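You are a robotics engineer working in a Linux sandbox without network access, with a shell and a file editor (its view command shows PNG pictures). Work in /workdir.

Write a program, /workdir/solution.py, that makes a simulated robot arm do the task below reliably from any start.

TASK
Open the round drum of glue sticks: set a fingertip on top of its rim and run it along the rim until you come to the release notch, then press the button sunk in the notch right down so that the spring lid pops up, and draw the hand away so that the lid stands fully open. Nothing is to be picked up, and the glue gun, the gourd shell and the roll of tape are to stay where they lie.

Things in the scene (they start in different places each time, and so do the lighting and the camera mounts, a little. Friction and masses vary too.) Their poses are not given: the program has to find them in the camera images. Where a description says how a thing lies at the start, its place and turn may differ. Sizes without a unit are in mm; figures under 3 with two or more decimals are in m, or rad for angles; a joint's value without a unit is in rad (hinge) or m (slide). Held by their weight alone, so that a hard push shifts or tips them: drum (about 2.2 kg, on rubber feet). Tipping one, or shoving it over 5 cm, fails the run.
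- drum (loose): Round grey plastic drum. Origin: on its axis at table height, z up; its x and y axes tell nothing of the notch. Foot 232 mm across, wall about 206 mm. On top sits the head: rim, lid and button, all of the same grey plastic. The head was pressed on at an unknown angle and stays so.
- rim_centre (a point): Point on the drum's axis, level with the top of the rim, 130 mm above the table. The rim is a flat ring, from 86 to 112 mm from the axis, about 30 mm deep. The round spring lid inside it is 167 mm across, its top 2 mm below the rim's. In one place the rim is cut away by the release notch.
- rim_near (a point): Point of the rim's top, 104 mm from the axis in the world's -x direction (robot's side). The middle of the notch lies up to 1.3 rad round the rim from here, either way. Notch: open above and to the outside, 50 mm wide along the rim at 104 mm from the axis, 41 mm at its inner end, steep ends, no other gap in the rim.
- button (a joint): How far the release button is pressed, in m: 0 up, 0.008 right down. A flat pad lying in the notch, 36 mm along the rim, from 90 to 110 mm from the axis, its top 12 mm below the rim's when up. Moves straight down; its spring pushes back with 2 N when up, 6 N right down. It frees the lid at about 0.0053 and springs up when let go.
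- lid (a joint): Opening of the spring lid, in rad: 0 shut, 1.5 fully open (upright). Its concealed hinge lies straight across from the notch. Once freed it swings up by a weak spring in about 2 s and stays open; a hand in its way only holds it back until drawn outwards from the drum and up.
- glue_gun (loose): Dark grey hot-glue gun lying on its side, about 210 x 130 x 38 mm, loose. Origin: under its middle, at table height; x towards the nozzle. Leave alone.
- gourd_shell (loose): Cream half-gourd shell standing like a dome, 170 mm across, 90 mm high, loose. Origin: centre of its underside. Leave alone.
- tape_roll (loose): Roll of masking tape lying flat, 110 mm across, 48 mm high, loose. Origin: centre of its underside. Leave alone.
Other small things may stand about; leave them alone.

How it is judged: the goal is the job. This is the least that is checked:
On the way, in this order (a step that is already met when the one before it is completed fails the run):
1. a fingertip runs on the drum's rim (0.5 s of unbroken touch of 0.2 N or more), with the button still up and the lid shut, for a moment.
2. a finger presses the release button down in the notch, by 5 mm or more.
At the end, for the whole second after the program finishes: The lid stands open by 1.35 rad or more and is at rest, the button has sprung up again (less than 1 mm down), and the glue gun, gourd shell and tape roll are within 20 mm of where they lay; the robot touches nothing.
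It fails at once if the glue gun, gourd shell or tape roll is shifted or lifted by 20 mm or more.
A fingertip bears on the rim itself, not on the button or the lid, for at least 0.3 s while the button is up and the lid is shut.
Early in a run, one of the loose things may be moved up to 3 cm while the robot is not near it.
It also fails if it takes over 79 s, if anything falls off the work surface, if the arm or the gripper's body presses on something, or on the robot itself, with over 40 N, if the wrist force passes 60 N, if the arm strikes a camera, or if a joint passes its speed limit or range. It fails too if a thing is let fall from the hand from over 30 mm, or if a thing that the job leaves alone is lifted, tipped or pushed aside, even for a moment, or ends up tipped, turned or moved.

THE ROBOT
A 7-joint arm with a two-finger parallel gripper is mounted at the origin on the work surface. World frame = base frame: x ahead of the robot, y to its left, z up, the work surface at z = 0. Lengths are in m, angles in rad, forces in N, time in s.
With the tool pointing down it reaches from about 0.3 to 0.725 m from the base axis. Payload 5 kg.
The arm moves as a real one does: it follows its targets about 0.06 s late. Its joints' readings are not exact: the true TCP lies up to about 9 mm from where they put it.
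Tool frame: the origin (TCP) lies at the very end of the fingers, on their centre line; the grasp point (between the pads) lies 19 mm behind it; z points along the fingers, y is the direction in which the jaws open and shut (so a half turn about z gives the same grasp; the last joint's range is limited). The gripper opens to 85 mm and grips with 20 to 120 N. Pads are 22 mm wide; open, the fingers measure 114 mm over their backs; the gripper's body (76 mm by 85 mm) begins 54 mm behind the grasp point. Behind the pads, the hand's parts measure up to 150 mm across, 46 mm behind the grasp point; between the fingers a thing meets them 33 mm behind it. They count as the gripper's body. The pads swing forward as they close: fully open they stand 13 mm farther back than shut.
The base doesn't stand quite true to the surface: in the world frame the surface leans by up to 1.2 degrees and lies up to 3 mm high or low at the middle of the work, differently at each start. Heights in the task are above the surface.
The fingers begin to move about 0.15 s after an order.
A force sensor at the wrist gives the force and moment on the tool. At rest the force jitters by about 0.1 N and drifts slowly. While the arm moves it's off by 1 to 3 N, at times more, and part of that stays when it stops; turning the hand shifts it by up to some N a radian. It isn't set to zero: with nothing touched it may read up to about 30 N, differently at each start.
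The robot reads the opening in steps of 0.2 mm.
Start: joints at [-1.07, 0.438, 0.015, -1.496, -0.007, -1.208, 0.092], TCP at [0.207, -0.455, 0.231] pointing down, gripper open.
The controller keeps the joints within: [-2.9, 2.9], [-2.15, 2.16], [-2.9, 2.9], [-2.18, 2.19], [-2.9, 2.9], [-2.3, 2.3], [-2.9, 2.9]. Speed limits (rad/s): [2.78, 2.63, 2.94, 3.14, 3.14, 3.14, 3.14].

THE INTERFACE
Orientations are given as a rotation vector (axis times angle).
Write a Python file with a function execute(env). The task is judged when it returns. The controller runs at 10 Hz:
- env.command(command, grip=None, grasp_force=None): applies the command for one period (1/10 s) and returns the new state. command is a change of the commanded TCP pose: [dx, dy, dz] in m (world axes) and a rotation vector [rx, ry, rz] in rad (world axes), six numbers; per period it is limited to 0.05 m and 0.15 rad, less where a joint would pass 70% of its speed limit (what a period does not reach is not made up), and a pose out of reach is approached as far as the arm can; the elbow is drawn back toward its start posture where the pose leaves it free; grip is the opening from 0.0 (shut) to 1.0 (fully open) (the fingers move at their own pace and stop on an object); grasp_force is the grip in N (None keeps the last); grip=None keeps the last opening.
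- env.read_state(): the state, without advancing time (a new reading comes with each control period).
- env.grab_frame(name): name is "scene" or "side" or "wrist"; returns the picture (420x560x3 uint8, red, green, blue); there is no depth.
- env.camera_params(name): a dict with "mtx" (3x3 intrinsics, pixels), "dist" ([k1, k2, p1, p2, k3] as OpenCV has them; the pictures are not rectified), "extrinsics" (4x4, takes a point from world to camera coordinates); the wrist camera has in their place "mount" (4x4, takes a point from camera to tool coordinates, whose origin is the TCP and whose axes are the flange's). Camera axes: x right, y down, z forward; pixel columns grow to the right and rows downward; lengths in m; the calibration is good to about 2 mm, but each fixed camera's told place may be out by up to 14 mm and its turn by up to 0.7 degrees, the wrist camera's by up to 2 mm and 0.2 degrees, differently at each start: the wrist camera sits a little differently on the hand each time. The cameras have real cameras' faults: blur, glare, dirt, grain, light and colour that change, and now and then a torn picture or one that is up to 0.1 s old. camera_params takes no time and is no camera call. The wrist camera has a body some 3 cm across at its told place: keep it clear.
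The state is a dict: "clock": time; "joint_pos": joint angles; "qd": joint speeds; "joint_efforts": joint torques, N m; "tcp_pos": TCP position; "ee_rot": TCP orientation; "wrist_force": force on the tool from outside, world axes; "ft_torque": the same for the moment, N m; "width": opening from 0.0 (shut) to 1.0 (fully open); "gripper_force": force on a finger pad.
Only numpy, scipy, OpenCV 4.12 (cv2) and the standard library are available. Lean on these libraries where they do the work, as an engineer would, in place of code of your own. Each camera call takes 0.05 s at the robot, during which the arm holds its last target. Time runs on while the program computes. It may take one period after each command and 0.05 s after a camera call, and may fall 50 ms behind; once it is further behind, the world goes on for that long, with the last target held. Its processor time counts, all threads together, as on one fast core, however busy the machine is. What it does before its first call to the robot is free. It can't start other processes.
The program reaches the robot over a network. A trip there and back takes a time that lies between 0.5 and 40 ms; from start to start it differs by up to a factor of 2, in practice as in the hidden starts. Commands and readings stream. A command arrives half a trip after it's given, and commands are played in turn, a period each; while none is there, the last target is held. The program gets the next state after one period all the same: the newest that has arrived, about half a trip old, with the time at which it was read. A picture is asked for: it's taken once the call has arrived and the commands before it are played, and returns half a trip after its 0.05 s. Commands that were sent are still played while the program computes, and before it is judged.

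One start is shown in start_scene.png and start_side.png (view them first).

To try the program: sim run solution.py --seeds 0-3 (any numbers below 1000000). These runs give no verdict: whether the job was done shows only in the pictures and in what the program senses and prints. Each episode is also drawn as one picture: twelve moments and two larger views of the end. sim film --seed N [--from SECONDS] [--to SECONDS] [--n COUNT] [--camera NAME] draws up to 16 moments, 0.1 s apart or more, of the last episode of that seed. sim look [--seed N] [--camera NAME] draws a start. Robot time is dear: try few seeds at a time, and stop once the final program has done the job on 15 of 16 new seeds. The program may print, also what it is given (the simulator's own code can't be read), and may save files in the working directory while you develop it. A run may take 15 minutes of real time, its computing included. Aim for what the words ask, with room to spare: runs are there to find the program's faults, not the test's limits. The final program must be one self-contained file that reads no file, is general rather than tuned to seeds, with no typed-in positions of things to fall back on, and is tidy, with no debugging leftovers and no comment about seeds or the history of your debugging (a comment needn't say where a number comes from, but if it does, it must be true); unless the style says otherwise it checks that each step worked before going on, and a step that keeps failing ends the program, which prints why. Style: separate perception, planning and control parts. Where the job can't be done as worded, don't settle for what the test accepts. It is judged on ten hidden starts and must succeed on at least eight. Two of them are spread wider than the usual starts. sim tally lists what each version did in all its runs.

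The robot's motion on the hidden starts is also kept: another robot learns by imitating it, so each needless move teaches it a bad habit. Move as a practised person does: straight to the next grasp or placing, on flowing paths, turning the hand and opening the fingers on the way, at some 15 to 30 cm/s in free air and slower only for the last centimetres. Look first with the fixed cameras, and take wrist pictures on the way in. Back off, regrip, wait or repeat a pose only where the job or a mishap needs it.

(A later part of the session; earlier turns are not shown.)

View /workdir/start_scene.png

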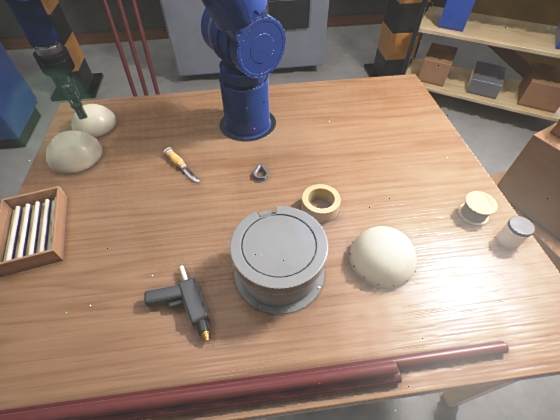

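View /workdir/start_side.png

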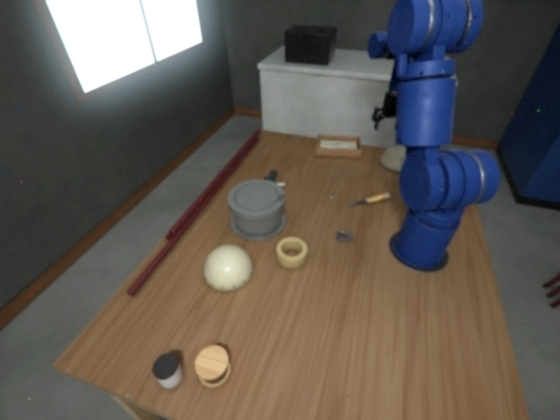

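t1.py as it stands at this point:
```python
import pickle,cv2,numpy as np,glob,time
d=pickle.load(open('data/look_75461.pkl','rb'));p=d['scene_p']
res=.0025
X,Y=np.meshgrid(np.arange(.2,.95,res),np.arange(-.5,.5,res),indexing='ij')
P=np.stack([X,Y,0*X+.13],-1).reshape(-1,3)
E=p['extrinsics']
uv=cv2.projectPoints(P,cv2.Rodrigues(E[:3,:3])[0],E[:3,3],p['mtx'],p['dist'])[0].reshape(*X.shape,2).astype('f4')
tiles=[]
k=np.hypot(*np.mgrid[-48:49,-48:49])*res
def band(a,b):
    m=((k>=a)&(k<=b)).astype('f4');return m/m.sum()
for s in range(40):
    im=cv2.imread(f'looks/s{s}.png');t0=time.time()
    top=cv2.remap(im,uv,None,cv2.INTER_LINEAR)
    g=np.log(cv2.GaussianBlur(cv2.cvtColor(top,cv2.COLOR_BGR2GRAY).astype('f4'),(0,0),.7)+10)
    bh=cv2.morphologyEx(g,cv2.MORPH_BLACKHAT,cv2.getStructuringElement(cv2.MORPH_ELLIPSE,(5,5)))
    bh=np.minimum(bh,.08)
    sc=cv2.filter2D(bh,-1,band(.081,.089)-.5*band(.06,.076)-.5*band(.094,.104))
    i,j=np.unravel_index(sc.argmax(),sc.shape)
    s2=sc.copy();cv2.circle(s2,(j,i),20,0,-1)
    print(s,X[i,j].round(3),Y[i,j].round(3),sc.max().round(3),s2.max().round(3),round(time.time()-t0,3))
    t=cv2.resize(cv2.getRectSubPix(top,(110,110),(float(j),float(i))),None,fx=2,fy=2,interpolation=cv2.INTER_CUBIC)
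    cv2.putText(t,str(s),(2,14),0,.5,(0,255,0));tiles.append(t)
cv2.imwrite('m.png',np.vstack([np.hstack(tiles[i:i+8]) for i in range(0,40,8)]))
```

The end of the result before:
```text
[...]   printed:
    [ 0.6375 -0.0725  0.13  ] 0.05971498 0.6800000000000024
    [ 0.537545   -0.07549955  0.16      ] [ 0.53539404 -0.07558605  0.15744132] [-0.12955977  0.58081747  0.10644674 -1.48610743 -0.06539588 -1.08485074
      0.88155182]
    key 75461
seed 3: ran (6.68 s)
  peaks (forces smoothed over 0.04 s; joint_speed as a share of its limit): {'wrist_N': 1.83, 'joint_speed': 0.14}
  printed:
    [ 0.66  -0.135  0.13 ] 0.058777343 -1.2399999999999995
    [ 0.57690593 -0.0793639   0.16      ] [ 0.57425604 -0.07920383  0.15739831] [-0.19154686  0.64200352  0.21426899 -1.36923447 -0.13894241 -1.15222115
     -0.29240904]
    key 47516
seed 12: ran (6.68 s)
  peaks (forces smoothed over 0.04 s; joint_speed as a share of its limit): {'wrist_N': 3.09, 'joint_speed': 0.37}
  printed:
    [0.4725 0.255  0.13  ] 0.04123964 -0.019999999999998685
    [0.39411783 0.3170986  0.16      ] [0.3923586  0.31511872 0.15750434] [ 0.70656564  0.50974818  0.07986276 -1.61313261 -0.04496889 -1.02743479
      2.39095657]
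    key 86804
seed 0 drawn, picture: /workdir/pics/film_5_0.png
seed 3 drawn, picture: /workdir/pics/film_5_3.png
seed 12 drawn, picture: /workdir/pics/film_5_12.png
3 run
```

```bash
cd /workdir; cat > show.py <<'E'
import pickle,sys,cv2,numpy as np
rows=[]
for k in sys.argv[1:]:
    d=pickle.load(open(f'data/run_{k}.pkl','rb'))
    ims=[e[3][...,::-1] for e in d['log'] if e[0]=='img' and e[2]=='wrist']
    rows.append(np.hstack([ims[i] for i in (0,2,4,6)]))
cv2.imwrite('m.png',np.vstack(rows))
E
python3 show.py 75461 47516 86804; python3 - <<'E'
import pickle,numpy as np
np.set_printoptions(precision=4,suppress=True,linewidth=200)
d=pickle.load(open('/workdir/data/run_75461.pkl','rb'))
cur=None
for e in d['log']:
    st=e[1]
    if cur is None: cur=st['tcp_pos'].copy()
    if e[0]=='cmd':cur=cur+e[2][:3]
    print(e[0],round(st['clock'],3),st['tcp_pos'],(st['tcp_pos']-cur)*1000,st['wrist_force'],round(st['width'],2))
E
```

View /workdir/m.png

View /workdir/pics/film_5_0.png

```text
img 0.058 [ 0.2064 -0.455   0.2308] [0. 0. 0.] [ 2.8238  5.0708 -8.4433] 1.0
read 0.058 [ 0.2064 -0.455   0.2308] [0. 0. 0.] [ 2.8238  5.0708 -8.4433] 1.0
cmd 0.158 [ 0.2064 -0.455   0.2308] [-1.5492 -0.5511 -0.0595] [ 2.7115  5.1151 -8.5122] 1.0
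cmd 0.258 [ 0.2071 -0.4547  0.2308] [-5.3614 -1.8714 -0.2452] [ 2.2363  5.0453 -8.7019] 0.95
cmd 0.358 [ 0.2113 -0.4528  0.2308] [-8.3866 -2.667  -0.5409] [ 1.6699  5.3552 -8.2505] 0.79
cmd 0.458 [ 0.2203 -0.4494  0.2309] [-9.0657 -3.2165 -0.7645] [ 1.7949  4.8296 -8.6221] 0.62
cmd 0.558 [ 0.233 -0.445  0.232] [-8.1981 -3.853  -0.16  ] [ 1.9682  5.7136 -9.1274] 0.44
cmd 0.658 [ 0.2469 -0.4393  0.2331] [-8.1569 -4.4519  0.3411] [ 2.176   5.3373 -8.4   ] 0.25
cmd 0.758 [ 0.2613 -0.4324  0.2341] [-9.1831 -5.2531  0.7124] [ 1.0773  4.1634 -8.1299] 0.07
cmd 0.858 [ 0.2772 -0.4242  0.2353] [-10.0953  -6.2568   1.1466] [ 2.8952  3.7524 -8.6462] 0.0
cmd 0.958 [ 0.2946 -0.4146  0.2365] [-10.6057  -7.2671   1.5978] [ 1.8378  4.5279 -8.9201] 0.0
cmd 1.058 [ 0.3128 -0.4034  0.2379] [-10.9502  -8.2667   2.1097] [ 2.3247  5.5146 -8.5884] 0.0
cmd 1.158 [ 0.3317 -0.3906  0.2393] [-11.1028  -9.2807   2.7132] [ 2.7381  5.0144 -8.4652] 0.0
cmd 1.258 [ 0.3509 -0.3763  0.2409] [-11.0436 -10.2619   3.4004] [ 2.2308  5.0154 -8.4571] 0.0
cmd 1.358 [ 0.3702 -0.3605  0.2421] [-10.8268 -11.1302   3.6673] [ 2.4075  6.4281 -9.3212] 0.0
cmd 1.458 [ 0.389  -0.3432  0.2429] [-10.5209 -11.8266   3.4455] [ 2.7624  4.6553 -9.2119] 0.0
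cmd 1.558 [ 0.4073 -0.3246  0.2437] [-10.0476 -12.4228   3.3266] [ 1.8377  5.5202 -8.4062] 0.0
cmd 1.658 [ 0.4249 -0.305   0.2447] [ -9.4073 -12.9017   3.3489] [ 2.8719  5.2452 -8.2732] 0.0
cmd 1.758 [ 0.4415 -0.2844  0.2457] [ -8.6523 -13.2171   3.3944] [ 2.4185  5.5845 -9.465 ] 0.0
cmd 1.858 [ 0.4569 -0.2632  0.2467] [ -7.8147 -13.3429   3.428 ] [ 3.4025  4.3499 -8.7611] 0.0
cmd 1.958 [ 0.4709 -0.2417  0.2476] [ -6.9218 -13.2678   3.4529] [ 3.3702  4.4613 -8.7765] 0.0
cmd 2.058 [ 0.4836 -0.2201  0.2485] [ -5.9961 -12.9785   3.4847] [ 2.7138  5.0665 -8.6312] 0.0
cmd 2.158 [ 0.4948 -0.1988  0.2494] [ -5.0674 -12.4744   3.5211] [ 2.2514  5.3598 -9.0601] 0.0
cmd 2.258 [ 0.5046 -0.178   0.2502] [ -4.1567 -11.7401   3.564 ] [ 2.9001  5.5705 -7.9575] 0.0
img 2.325 [ 0.5102 -0.1652  0.2506] [1.3919 1.0329 4.0094] [ 3.5099  7.574  -8.1333] 0.0
cmd 2.425 [ 0.5131 -0.1571  0.2502] [-3.152  -9.6505  2.8598] [ 1.971   4.1709 -8.9562] 0.0
cmd 2.525 [ 0.5176 -0.1446  0.25  ] [ -4.7206 -14.5203   2.0469] [ 1.646   4.3124 -8.485 ] 0.0
cmd 2.625 [ 0.5241 -0.1264  0.2504] [ -3.1633 -11.7548   1.8375] [ 2.7689  4.9524 -8.7619] 0.0
cmd 2.725 [ 0.5293 -0.1095  0.2506] [-1.8889 -8.242   1.5695] [ 2.9997  5.9084 -9.5134] 0.0
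img 2.792 [ 0.5317 -0.1007  0.2506] [0.5342 0.5674 1.4923] [ 3.146   6.8884 -8.8936] 0.0
cmd 2.892 [ 0.5327 -0.0958  0.2501] [-1.3296 -5.4052  0.6033] [ 2.4032  4.1247 -8.4951] 0.0
cmd 2.992 [ 0.5346 -0.0891  0.2503] [-1.4329 -6.8063  0.5099] [ 2.3251  4.465  -8.689 ] 0.0
cmd 3.092 [ 0.537  -0.0804  0.2505] [-0.1975 -3.151   0.5815] [ 2.7248  6.2086 -8.5109] 0.0
cmd 3.192 [ 0.5384 -0.0744  0.2505] [0.848  1.0904 0.5037] [ 2.5785  5.0942 -8.4537] 0.0
cmd 3.292 [ 0.539  -0.0725  0.2505] [1.4968 3.0206 0.4564] [ 2.5638  5.6447 -8.4174] 0.0
cmd 3.392 [ 0.5385 -0.075   0.2506] [0.9806 0.4785 0.6151] [ 2.2513  4.7893 -8.3005] 0.0
cmd 3.492 [ 0.5378 -0.0768  0.2507] [ 0.2201 -1.3424  0.6509] [ 2.0566  5.4875 -8.4891] 0.0
img 3.558 [ 0.5376 -0.0771  0.2506] [ 0.0604 -1.6464  0.6487] [ 2.1106  5.4094 -8.4842] 0.0
cmd 3.658 [ 0.5376 -0.0765  0.2497] [ 0.0582 -0.9807  9.7241] [ 1.1105  5.1204 -7.8902] 0.0
cmd 3.758 [ 0.54   -0.0759  0.2409] [ 2.4583 -0.369  10.8526] [ 3.383   5.2123 -7.5994] 0.0
cmd 3.858 [ 0.5372 -0.0761  0.2274] [-0.3117 -0.5995  7.4403] [ 2.3576  5.087  -8.7885] 0.0
cmd 3.958 [ 0.5368 -0.0762  0.2162] [-0.7774 -0.662   6.1615] [ 2.1821  5.5291 -8.7134] 0.0
cmd 4.058 [ 0.5375 -0.0759  0.2064] [-0.0797 -0.3667  6.4481] [ 2.6276  5.3111 -7.8772] 0.0
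img 4.125 [ 0.5371 -0.0758  0.2004] [-0.449  -0.2573  0.3882] [ 3.1539  4.4099 -9.6687] 0.0
cmd 4.225 [ 0.5356 -0.0758  0.1979] [-1.9618 -0.2643 -2.1114] [ 2.6251  5.2171 -8.5279] 0.0
cmd 4.325 [ 0.5354 -0.0754  0.1979] [-2.1729  0.1    -2.1261] [ 2.5751  5.397  -8.8756] 0.0
cmd 4.425 [ 0.5349 -0.0756  0.198 ] [-2.6078 -0.0752 -2.0478] [ 2.4523  5.3554 -8.9199] 0.0
img 4.492 [ 0.5351 -0.0758  0.1983] [-2.4345 -0.2962 -1.6853] [ 2.5243  5.4695 -8.8342] 0.0
cmd 4.592 [ 0.539  -0.076   0.1986] [ 1.4086 -0.4931  8.5639] [ 2.3691  5.1927 -8.3198] 0.0
cmd 4.692 [ 0.5428 -0.0761  0.1924] [ 5.2226 -0.563  12.4048] [ 2.7717  4.6948 -7.3726] 0.0
cmd 4.792 [ 0.5396 -0.0761  0.1792] [ 2.0069 -0.6326  9.1927] [ 1.9457  5.1082 -9.0586] 0.0
cmd 4.892 [ 0.5378 -0.076   0.1666] [ 0.2427 -0.512   6.6498] [ 2.5682  5.2655 -8.6055] 0.0
img 4.958 [ 0.5372 -0.0759  0.1599] [-0.3024 -0.3654 -0.0554] [ 2.7651  5.2243 -9.6094] 0.0
cmd 5.058 [ 0.5359 -0.0757  0.1574] [-1.6109 -0.1649 -2.6229] [ 2.6987  5.0124 -8.4133] 0.0
cmd 5.158 [ 0.5358 -0.0754  0.1574] [-1.7888  0.135  -2.6439] [ 2.2103  5.0139 -8.622 ] 0.0
cmd 5.258 [ 0.5354 -0.0756  0.1574] [-2.151  -0.0865 -2.5587] [ 2.4434  4.8468 -8.3437] 0.0
img 5.317 [ 0.5352 -0.0757  0.1575] [-2.356  -0.2399 -2.5002] [ 2.4837  5.0587 -8.7148] 0.0
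img 5.375 [ 0.5351 -0.0759  0.1575] [-2.453  -0.3753 -2.4581] [ 2.2779  5.2482 -8.5476] 0.0
```

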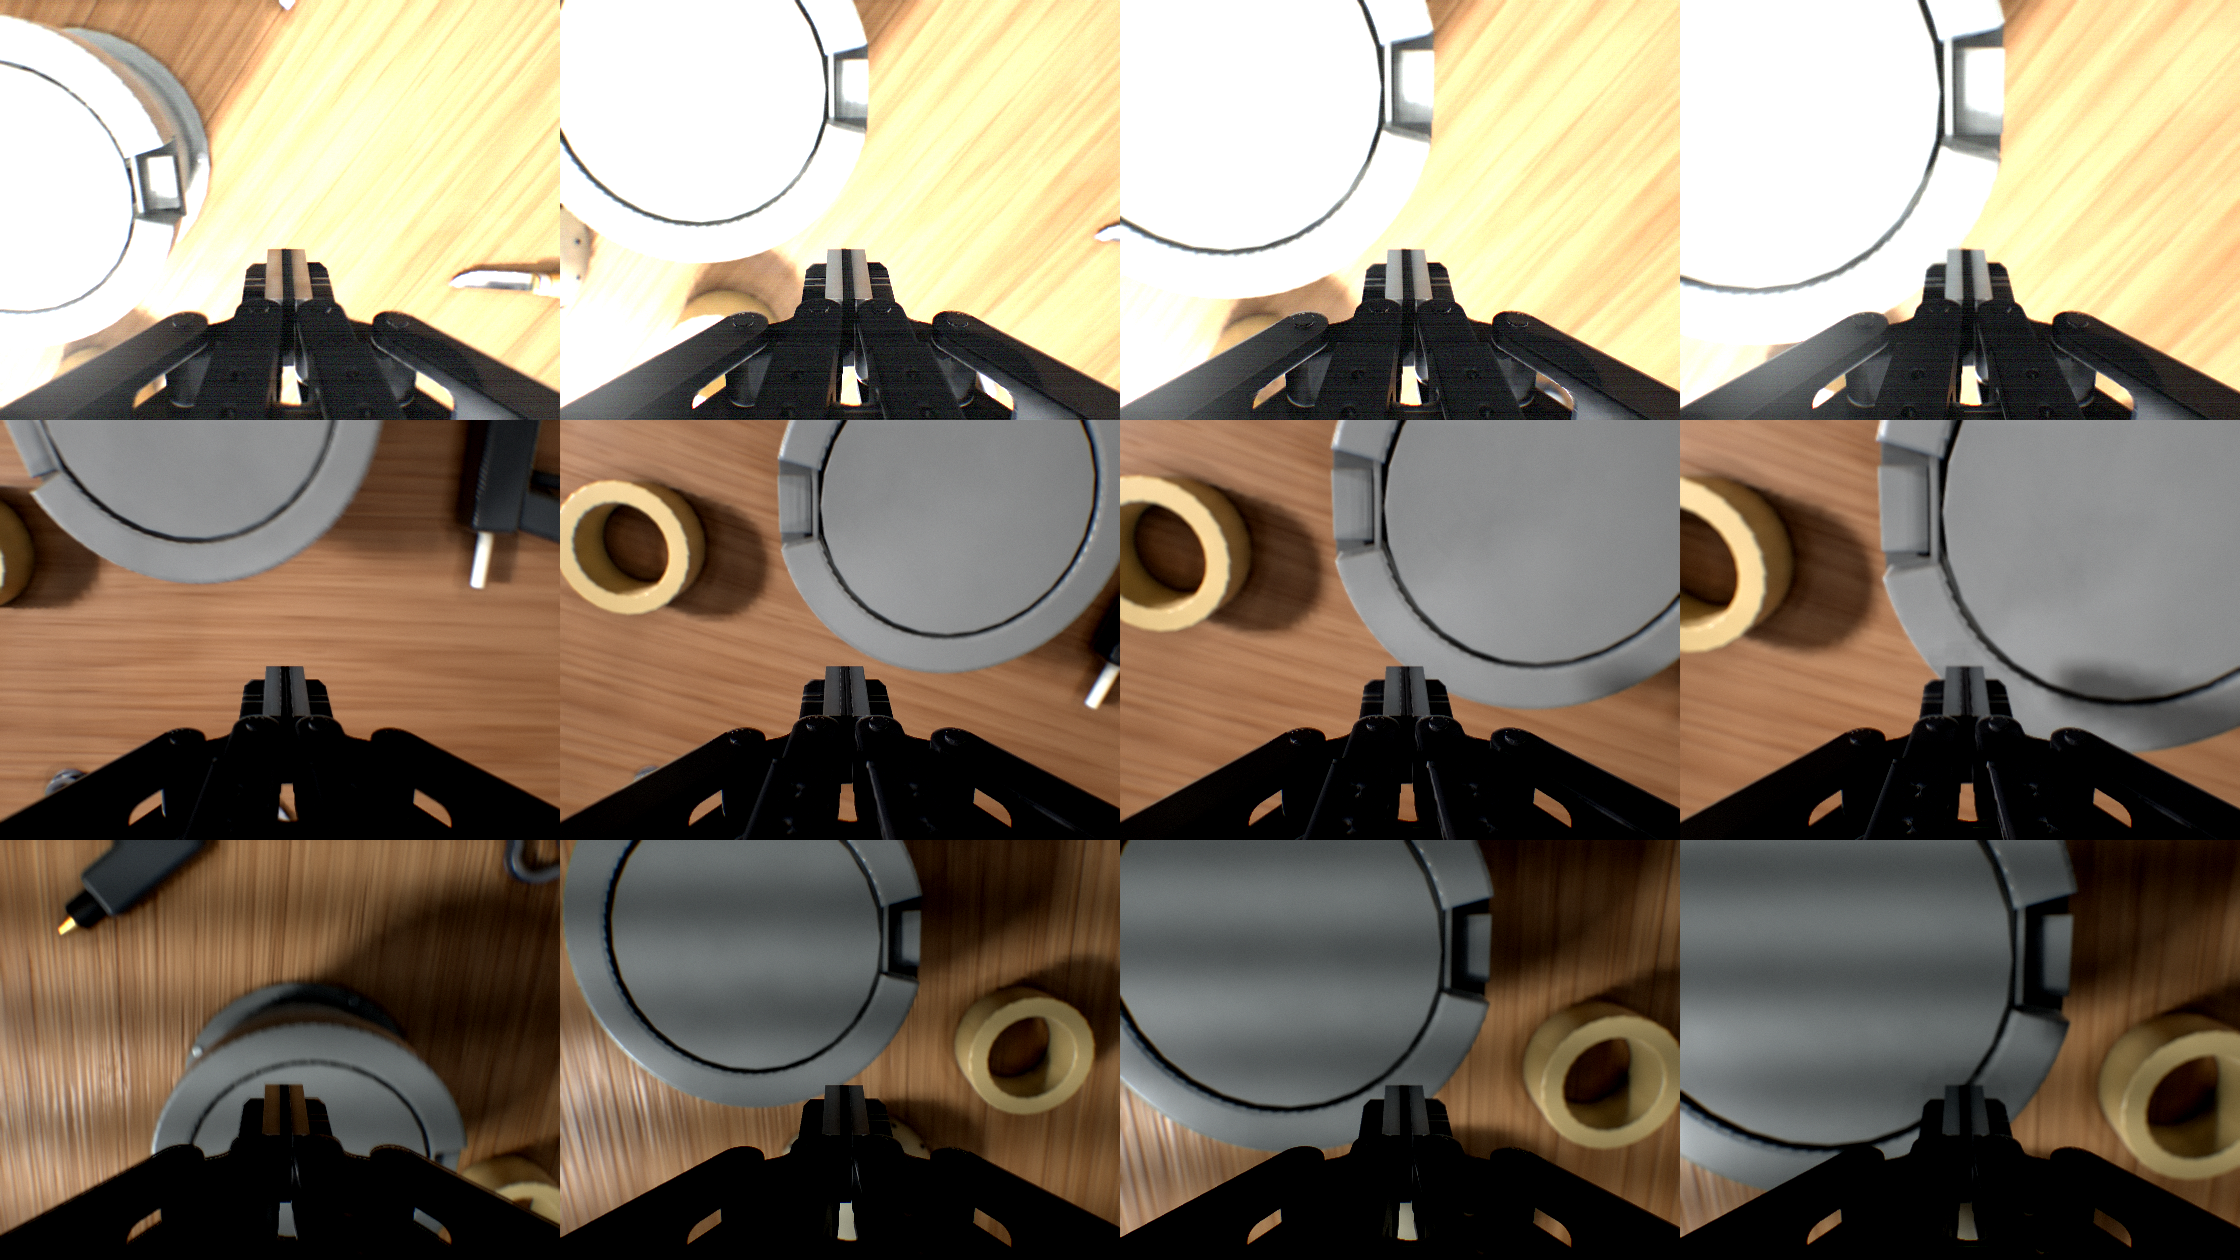

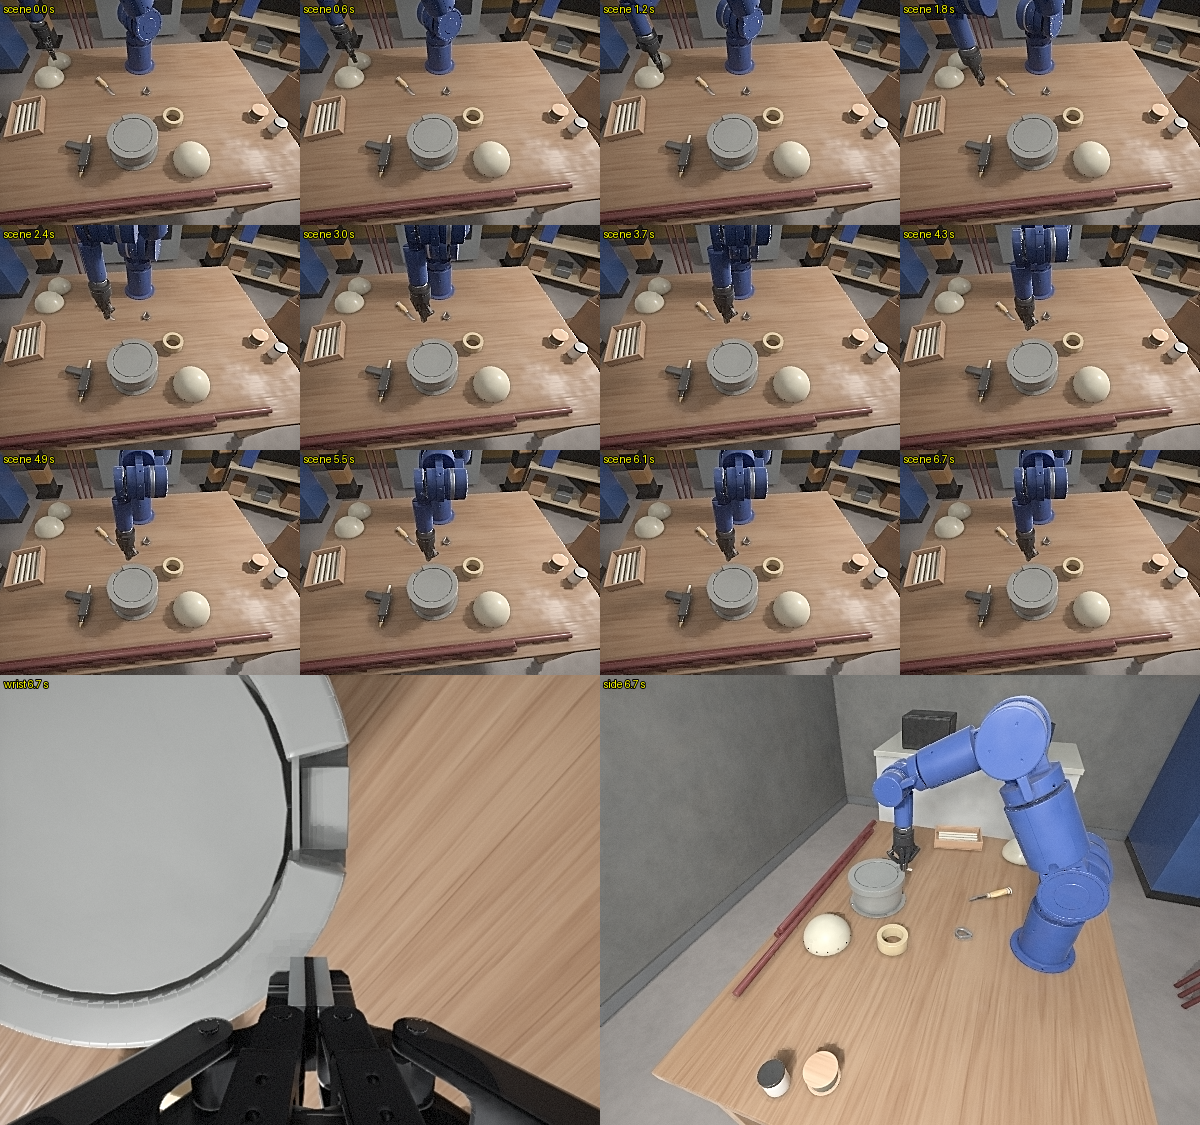

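```bash
cd /workdir; cat > part1.py <<'E'
"""Open the drum of glue sticks.

The shut fingertips are set on the rim a little before the release notch, run along the rim
under force control until they drop into the notch, press the button right down and are drawn
outwards and up, so that the spring lid can swing open.

The file has four parts: perception, planning, control, and the task that joins them.
Lengths are in m, angles in rad, forces in N. A bearing is an angle round the drum's axis,
counted from the world's +x direction.
"""
from dataclasses import dataclass

import cv2
import numpy as np
from scipy.interpolate import CubicHermiteSpline
from scipy.ndimage import gaussian_filter1d, maximum_filter1d, uniform_filter1d
from scipy.optimize import least_squares
from scipy.spatial.transform import Rotation

PERIOD = 0.1

# The drum, as the task describes it.
RIM_HEIGHT = 0.130
RIM_INNER, RIM_OUTER = 0.086, 0.112
LID_RADIUS = 0.0835
GAP_RADIUS = (LID_RADIUS + RIM_INNER) / 2   # the dark line between lid and rim
NOTCH_HALF_ANGLE = 0.24
NOTCH_SPREAD = 1.3                          # either way from the robot's side
BUTTON_SINK = 0.012                         # its top below the rim's top
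BUTTON_TRAVEL = 0.008
BUTTON_FULL_FORCE = 6.0
LID_OPEN_ANGLE = 1.5
LID_SWING_TIME = 2.0


class StepFailed(Exception):
    """A step of the job did not work; the message says why."""


def outward(bearing):
    """Level unit vector(s) from the drum's axis towards the bearing(s)."""
    bearing = np.asarray(bearing, float)
    return np.stack([np.cos(bearing), np.sin(bearing), np.zeros_like(bearing)], axis=-1)


@dataclass
class Drum:
    centre: np.ndarray   # on the axis, level with the top of the rim
    notch: float         # bearing of the middle of the notch


# ----------------------------------------------------------------------------- perception

# Where the shut hand shows in the wrist picture (column, row), with a margin.
HAND_OUTLINE = np.array([(0, 385), (165, 298), (225, 298), (232, 240), (340, 240), (347, 298),
                         (405, 298), (559, 380), (559, 419), (0, 419)], np.int32)


class View:
    """A picture and its camera's geometry; reads the brightness at world points."""

    def __init__(self, picture, params, world_to_camera, hidden=None):
        self.mtx = np.asarray(params["mtx"], float)
        self.dist = np.asarray(params["dist"], float)
        self.rotation, self.shift = world_to_camera[:3, :3], world_to_camera[:3, 3]
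        self.eye = -self.rotation.T @ self.shift
        grey = cv2.cvtColor(picture, cv2.COLOR_RGB2GRAY).astype(np.float32)
        # On a log scale, contrast hardly depends on the lighting.
        self.brightness = np.log(cv2.GaussianBlur(grey, (0, 0), 0.7) + 10.0)
        if hidden is not None:
            cv2.fillPoly(self.brightness, [hidden], float("nan"))

    @classmethod
    def fixed(cls, picture, params):
        return cls(picture, params, np.asarray(params["extrinsics"], float))

    @classmethod
    def wrist(cls, picture, params, tool_to_world):
        return cls(picture, params, np.linalg.inv(tool_to_world @ params["mount"]), HAND_OUTLINE)

    def project(self, points):
        """Pixels of world points. (cv2.projectPoints is too slow for dense grids.)"""
        local = points @ self.rotation.T + self.shift
        x, y = (local[..., i] / np.maximum(local[..., 2], 1e-3) for i in (0, 1))
        k1, k2, p1, p2, k3 = self.dist
        r2 = np.minimum(x * x + y * y, 1.5)
        radial = 1 + r2 * (k1 + r2 * (k2 + r2 * k3))
        u = x * radial + 2 * p1 * x * y + p2 * (r2 + 2 * x * x)
        v = y * radial + 2 * p2 * x * y + p1 * (r2 + 2 * y * y)
        return np.stack([u, v], axis=-1) * np.diag(self.mtx)[:2] + self.mtx[:2, 2]

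    def sample(self, points):
        """Brightness at a 2-D grid of world points; NaN where they can't be seen."""
        return cv2.remap(self.brightness, self.project(points).astype(np.float32), None,
                         cv2.INTER_LINEAR, borderMode=cv2.BORDER_CONSTANT,
                         borderValue=float("nan"))

    def unwrap(self, centre, radii, bearings):
        """Brightness round a centre: a row per radius, a column per bearing."""
        return self.sample(centre + radii[:, None, None] * outward(bearings))


def gap_candidates(view, middle, reach, count):
    """The likeliest centres, within reach of middle, of a thin dark ring as big as the lid."""
    cell, margin = 0.0025, 44
    half = np.round(np.asarray(reach) / cell).astype(int) + margin
    offsets = np.mgrid[-half[0]:half[0] + 1, -half[1]:half[1] + 1, 0:1][..., 0] * cell
    grid = middle + np.moveaxis(offsets, 0, -1)
    top = view.sample(grid)
    unseen = cv2.dilate(np.isnan(top).astype(np.uint8), np.ones((5, 5), np.uint8)) > 0
    lines = cv2.morphologyEx(np.nan_to_num(top), cv2.MORPH_BLACKHAT,
                             cv2.getStructuringElement(cv2.MORPH_ELLIPSE, (5, 5)))
    lines = np.where(unseen, 0, np.minimum(lines, 0.1)).astype(np.float32)

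    radius = np.hypot(*np.mgrid[-margin:margin + 1, -margin:margin + 1]) * cell

    def band(offset, half_width):
        inside = np.abs(radius - GAP_RADIUS - offset) <= half_width
        return inside / inside.sum()

    ring = band(0, 0.004) - 0.5 * band(-0.017, 0.008) - 0.5 * band(0.014, 0.005)
    score = cv2.matchTemplate(lines, ring.astype(np.float32), cv2.TM_CCORR)
    centres = []
    for _ in range(count):
        column, row = cv2.minMaxLoc(score)[3]
        centres.append(grid[row + margin, column + margin])
        cv2.circle(score, (column, row), 12, -1.0, -1)
    return centres


def gap_points(view, centre, search):
    """On each of 120 spokes, the darkest thin line within search of the gap, if there is one."""
    step, flank = 0.0005, 8
    steps = round(search / step) + flank
    radii = GAP_RADIUS + np.arange(-steps, steps + 1) * step
    bearings = np.linspace(0, 2 * np.pi, 360, endpoint=False)
    spokes = view.unwrap(centre, radii, bearings).reshape(len(radii), -1, 3).mean(axis=2)
    spokes = gaussian_filter1d(spokes, 1.5, axis=0, mode="nearest", truncate=2)
    inner, outer = spokes[:-2 * flank], spokes[2 * flank:]
    # The gap has the same plastic on both sides, which an outline against a shadow has not.
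    depth = np.minimum(inner, outer) - spokes[flank:-flank] - 0.5 * np.abs(inner - outer)
    depth = np.nan_to_num(depth, nan=-1.0)
    found = depth.max(axis=0) > 0.025
    radius = radii[flank:-flank][depth.argmax(axis=0)]
    return (centre + radius[:, None] * outward(bearings[1::3]))[found]


def fit_gap(view, centre):
    """Fit the gap circle, whose known size also gives its height.

    Returns its centre and the share of the circle that was seen to fit.
    """
    height, share = centre[2], 0.0
    for search in (0.010, 0.004):
        rays = gap_points(view, centre, search) - view.eye
        if len(rays) < 20:
            return centre, 0.0
        rays /= rays[:, 2:]

        def misfit(c):
            on_plane = view.eye[:2] + rays[:, :2] * (c[2] - view.eye[2])
            off_circle = np.linalg.norm(on_plane - c[:2], axis=1) - GAP_RADIUS
            return np.append(off_circle, 0.03 * (c[2] - height)) * 1000

        fit = least_squares(misfit, centre, loss="cauchy", x_scale=0.001, max_nfev=12)
        centre, share = fit.x, np.sum(np.abs(fit.fun[:-1]) < 1.5) / 120
    return centre, share


def find_notch(view, centre, near, spread):
    """Bearing of the notch within spread of near, and how clearly it stands out.

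    The notch is two radial edges the right angle apart, with plain rim on either side.
    """
    step = 0.01
    half, plain = round(NOTCH_HALF_ANGLE / step), 12
    count = round(spread / step)
    bearings = near + np.arange(-count - half - plain, count + half + plain + 1) * step
    rim = view.unwrap(centre, np.linspace(RIM_INNER + 0.005, RIM_OUTER - 0.004, 18), bearings)
    slope = gaussian_filter1d(rim, 1.5, axis=1, order=1, mode="nearest")
    edge = np.abs(slope.reshape(3, 6, -1).mean(axis=1)).mean(axis=0)
    seen = np.isfinite(edge)
    if seen.sum() < 3 * half:
        return near, 0.0
    floor = np.percentile(edge[seen], 30) + 0.001
    edge = np.sqrt(np.where(seen, edge, 0.0) / floor)
    ends, mean = maximum_filter1d(edge, 3), uniform_filter1d(edge, 7)
    middles = np.arange(2 * count + 1) + half + plain
    score = (np.sqrt(ends[middles - half] * ends[middles + half])
             + uniform_filter1d(edge, 2 * half + 1)[middles]
             - mean[middles - half - 8] - mean[middles + half + 8])
    return bearings[middles[score.argmax()]], score.max()
E
cat > t2.py <<'E'
import pickle,glob,time
from part1 import *
np.set_printoptions(precision=1,suppress=True,linewidth=200)
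p=pickle.load(open('data/look_75461.pkl','rb'))['scene_p']
tiles=[]
for s in range(40):
    im=cv2.imread(f'looks/s{s}.png')[...,::-1].copy();t0=time.time()
    v=View.fixed(im,p)
    fits=[fit_gap(v,c) for c in gap_candidates(v,np.array([.58,0,.13]),(.25,.42),3)]
    c,sh=max(fits,key=lambda f:f[1])
    n,q=find_notch(v,c,np.pi,1.5)
    print(s,c*1000,[round(float(f[1]),2) for f in fits],round(n-np.pi,2),round(q,2),round(time.time()-t0,3))
    for a in(-.24,.24):
        uv=v.project(c+np.array([.118,.135])[:,None]*outward(n+a));cv2.line(im,tuple(uv[0].round().astype(int)),tuple(uv[1].round().astype(int)),(255,0,0))
    t=cv2.resize(cv2.getRectSubPix(im,(125,125),tuple(v.project(c))),(220,220),interpolation=cv2.INTER_CUBIC)[...,::-1].copy()
    cv2.putText(t,str(s),(2,14),0,.5,(0,255,0));tiles.append(t)
cv2.imwrite('m.png',np.vstack([np.hstack(tiles[i:i+8]) for i in range(0,40,8)]))
def T(st):
    M=np.eye(4);M[:3,:3]=Rotation.from_rotvec(st['ee_rot']).as_matrix();M[:3,3]=st['tcp_pos'];return M
for f in glob.glob('data/run_*.pkl'):
    d=pickle.load(open(f,'rb'));L=d['log']
    v=View.fixed(L[0][3],d['p']['scene'])
    c0,sh=max([fit_gap(v,c) for c in gap_candidates(v,np.array([.58,0,.13]),(.25,.42),3)],key=lambda f:f[1])
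    n0,q=find_notch(v,c0,np.pi,1.5);print(f,c0*1000,sh,n0-np.pi,q)
    c0[2]=.13
    for i,e in enumerate(L):
        if e[0]=='img' and e[2]=='wrist':
            out=[]
            for st in (L[i-1][1],e[1]):
                t0=time.time()
                v=View.wrist(e[3],d['p']['wrist'],T(st))
                c,sh=max([fit_gap(v,c) for c in gap_candidates(v,c0,(.07,.07),2)],key=lambda f:f[1])
                n,q=find_notch(v,c,n0,.6)
                out+=[c*1000,round(sh,2),round(n-np.pi,2),round(q,1),'|']
            print('  ',*out,round(time.time()-t0,3),(e[1]['tcp_pos']-L[i-1][1]['tcp_pos'])*1000)
E
python3 t2.py
```

View /workdir/m.png

```text
0 [642.8 -73.4 139.7] [0.93, 0.19, 0.14] 0.67 4.49 0.036
1 [519.4 147.2 169.3] [0.65, 0.4, 0.38] -0.11 7.13 0.028
2 [585.2  17.6 158.6] [0.9, 0.34, 0.21] 0.62 6.53 0.025
3 [ 655.7 -142.3  137.7] [0.97, 0.32, 0.23] -1.28 6.15 0.027
4 [634.4  -3.  121.4] [0.91, 0.38, 0.15] 0.23 4.76 0.026
5 [559.6 183.8 142.9] [0.96, 0.39, 0.23] -1.36 4.07 0.028
6 [ 602.8 -110.8  130.7] [0.93, 0.24, 0.31] 1.07 5.96 0.027
7 [526.7 141.5 180.4] [0.34, 0.69, 0.17] -0.74 2.34 0.028
8 [564.  182.9 142.6] [0.93, 0.37, 0.16] 0.9 8.52 0.027
9 [643.8   0.6 141.2] [0.93, 0.19, 0.17] 0.4 5.97 0.029
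10 [ 528.7 -144.2  156. ] [0.93, 0.44, 0.31] 0.13 5.43 0.03
11 [613.9  64.  152.6] [0.9, 0.28, 0.2] -1.04 5.63 0.028
12 [461.5 238.3 146.3] [0.9, 0.18, 0.17] -0.04 4.71 0.025
13 [659.5 197.5 172.7] [0.28, 0.92, 0.23] -1.25 6.13 0.026
14 [550.1  18.3 151.7] [0.78, 0.31, 0.28] 0.6 4.74 0.028
15 [648.6  24.8 154. ] [0.93, 0.28, 0.24] 0.34 5.2 0.028
16 [549.4 -38.  151.4] [0.92, 0.16, 0.13] 0.26 4.13 0.029
17 [618.7 -92.4 155. ] [0.92, 0.38, 0.2] -0.76 4.7 0.03
18 [613.5 122.5 128.4] [0.93, 0.29, 0.31] 0.91 8.02 0.029
19 [553.7  34.9 134. ] [0.93, 0.38, 0.23] -0.41 3.08 0.03
20 [606.6 -41.9 162. ] [0.92, 0.35, 0.21] -0.47 4.79 0.032
21 [539.3   4.8 152.4] [0.84, 0.26, 0.09] 0.55 4.76 0.028
22 [ 462.9 -220.7  140.1] [0.84, 0.22, 0.21] -0.33 3.53 0.03
23 [630.7  38.  145. ] [0.92, 0.51, 0.16] 0.72 7.16 0.028
24 [550.    5.5 149.7] [0.92, 0.3, 0.17] 0.08 5.25 0.028
25 [ 553.5 -129.9  137.4] [1.0, 0.21, 0.33] -1.25 2.31 0.028
26 [ 575.2 -128.   145.6] [0.92, 0.29, 0.17] 0.35 4.44 0.027
27 [575.  -99.4 126.5] [0.93, 0.28, 0.13] 1.3 8.78 0.029
28 [592.7  49.8 156.4] [0.98, 0.34, 0.22] -1.2 5.59 0.028
29 [600.1 103.5 129.2] [0.93, 0.34, 0.22] -0.69 6.77 0.024
30 [ 598.5 -120.5  144.4] [0.93, 0.23, 0.37] 0.92 6.45 0.027
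31 [ 622.6 -113.3  144.2] [0.89, 0.21, 0.17] 0.58 5.19 0.029
32 [526.8  20.1 128.6] [0.9, 0.3, 0.28] 0.17 4.58 0.028
33 [520.8  26.7 144.3] [0.71, 0.31, 0.15] 0.37 4.95 0.029
34 [491.2 160.  145.4] [0.85, 0.19, 0.2] 0.11 3.99 0.03
35 [ 616.7 -120.4  139.6] [0.98, 0.41, 0.14] -0.98 4.85 0.027
36 [ 610.3 -179.5  131.5] [0.84, 0.28, 0.21] 0.23 4.41 0.028
37 [571.6  95.7 133.4] [0.95, 0.28, 0.21] -0.22 1.41 0.025
38 [627.4 -46.7 142.4] [0.87, 0.16, 0.16] 0.96 3.94 0.027
39 [524.5 -68.8 160.5] [0.74, 0.28, 0.21] 0.04 5.12 0.027
data/run_47516.pkl [ 652.7 -137.5  116.8] 0.9416666666666667 -1.25 6.407019
   [ 655.9 -130.4  123.1] 0.43 -1.07 2.2 | [ 660.1 -114.2  123.8] 0.42 -1.01 2.2 | 0.012 [ 6.2 12.1  0.4]
   [ 655.3 -130.7  123.2] 0.58 -1.25 9.2 | [ 658.9 -118.6  123.5] 0.58 -1.22 8.7 | 0.012 [3.3 9.7 0.1]
   [ 656.2 -128.6  122.9] 0.68 -1.25 9.0 | [ 656.3 -128.1  122.7] 0.68 -1.25 9.0 | 0.012 [ 0.1  0.4 -0. ]
   [ 655.1 -129.5  122.4] 0.5 -1.27 7.4 | [ 655.1 -129.2  116.3] 0.5 -1.27 7.4 | 0.01 [-0.1  0.2 -6.2]
   [ 654.9 -129.4  120.3] 0.48 -1.27 7.9 | [ 656.  -130.1  121.7] 0.48 -1.27 7.9 | 0.01 [ 0.9 -0.5  1.1]
   [ 655.1 -129.9  123.3] 0.38 -1.27 7.0 | [ 654.9 -129.6  116.7] 0.38 -1.27 7.0 | 0.01 [-0.2  0.2 -6.6]
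   [ 655.  -129.9  121.1] 0.37 -1.26 8.1 | [ 655.5 -130.4  122. ] 0.37 -1.26 8.1 | 0.01 [ 0.5 -0.4  0.7]
data/run_86804.pkl [455.9 264.1 108.4] 0.8833333333333333 -0.020000000000000018 4.761063
   [458.3 259.3 128.9] 0.34 -0.02 0.0 | [451.4 282.7 129.1] 0.34 -0.02 0.0 | 0.011 [-7.7 23.2  0.5]
   [457.9 263.7 123.5] 0.78 0.0 6.6 | [449.3 276.5 123.6] 0.79 -0.01 6.7 | 0.012 [-8.5 13.   0.2]
   [455.4 265.6 124.8] 0.72 0.0 6.6 | [455.5 265.4 125.1] 0.72 0.0 6.6 | 0.013 [ 0.1 -0.2  0.3]
   [455.5 265.  126.3] 0.5 -0.01 7.5 | [455.3 265.  120. ] 0.5 -0.01 7.4 | 0.013 [-0.2  0.  -6.2]
   [455.5 264.8 125. ] 0.48 -0.01 7.1 | [456.1 264.9 125.7] 0.48 -0.01 7.1 | 0.012 [0.4 0.1 0.5]
   [455.9 264.3 127.4] 0.33 -0.02 5.7 | [455.5 264.3 120.1] 0.32 -0.01 5.6 | 0.013 [-0.4 -0.2 -6.8]
   [455.9 264.  125.5] 0.28 -0.02 4.8 | [455.8 263.8 125.3] 0.29 -0.02 4.8 | 0.012 [-0.1 -0.3  0.1]
data/run_75461.pkl [642.8 -73.4 139.7] 0.9333333333333333 0.6699999999999999 4.4895096
   [646.2 -63.4 128. ] 0.49 0.69 19.4 | [650.7 -49.4 128.7] 0.49 0.7 19.4 | 0.011 [ 5.5 12.8  0.4]
   [646.4 -62.9 127.8] 0.52 0.69 18.1 | [648.5 -53.4 127.9] 0.52 0.7 18.2 | 0.012 [ 2.4  8.8 -0.1]
   [646.7 -62.5 129.1] 0.52 0.69 19.3 | [646.5 -62.8 129.1] 0.52 0.69 19.3 | 0.012 [-0.2 -0.3 -0. ]
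   [646.5 -63.  129.9] 0.44 0.68 19.3 | [646.1 -62.9 123.8] 0.44 0.68 19.3 | 0.008 [-0.4  0.1 -6.1]
   [646.6 -63.2 129.1] 0.42 0.68 19.3 | [646.9 -63.6 129.9] 0.42 0.68 19.4 | 0.007 [ 0.2 -0.2  0.4]
   [646.6 -63.8 130.7] 0.38 0.68 17.6 | [646.  -63.7 124.3] 0.38 0.68 18.1 | 0.009 [-0.5  0.1 -6.7]
   [646.7 -64.  129.9] 0.36 0.68 17.9 | [646.3 -64.  129.4] 0.37 0.68 17.6 | 0.008 [-0.2 -0.2  0.1]
```

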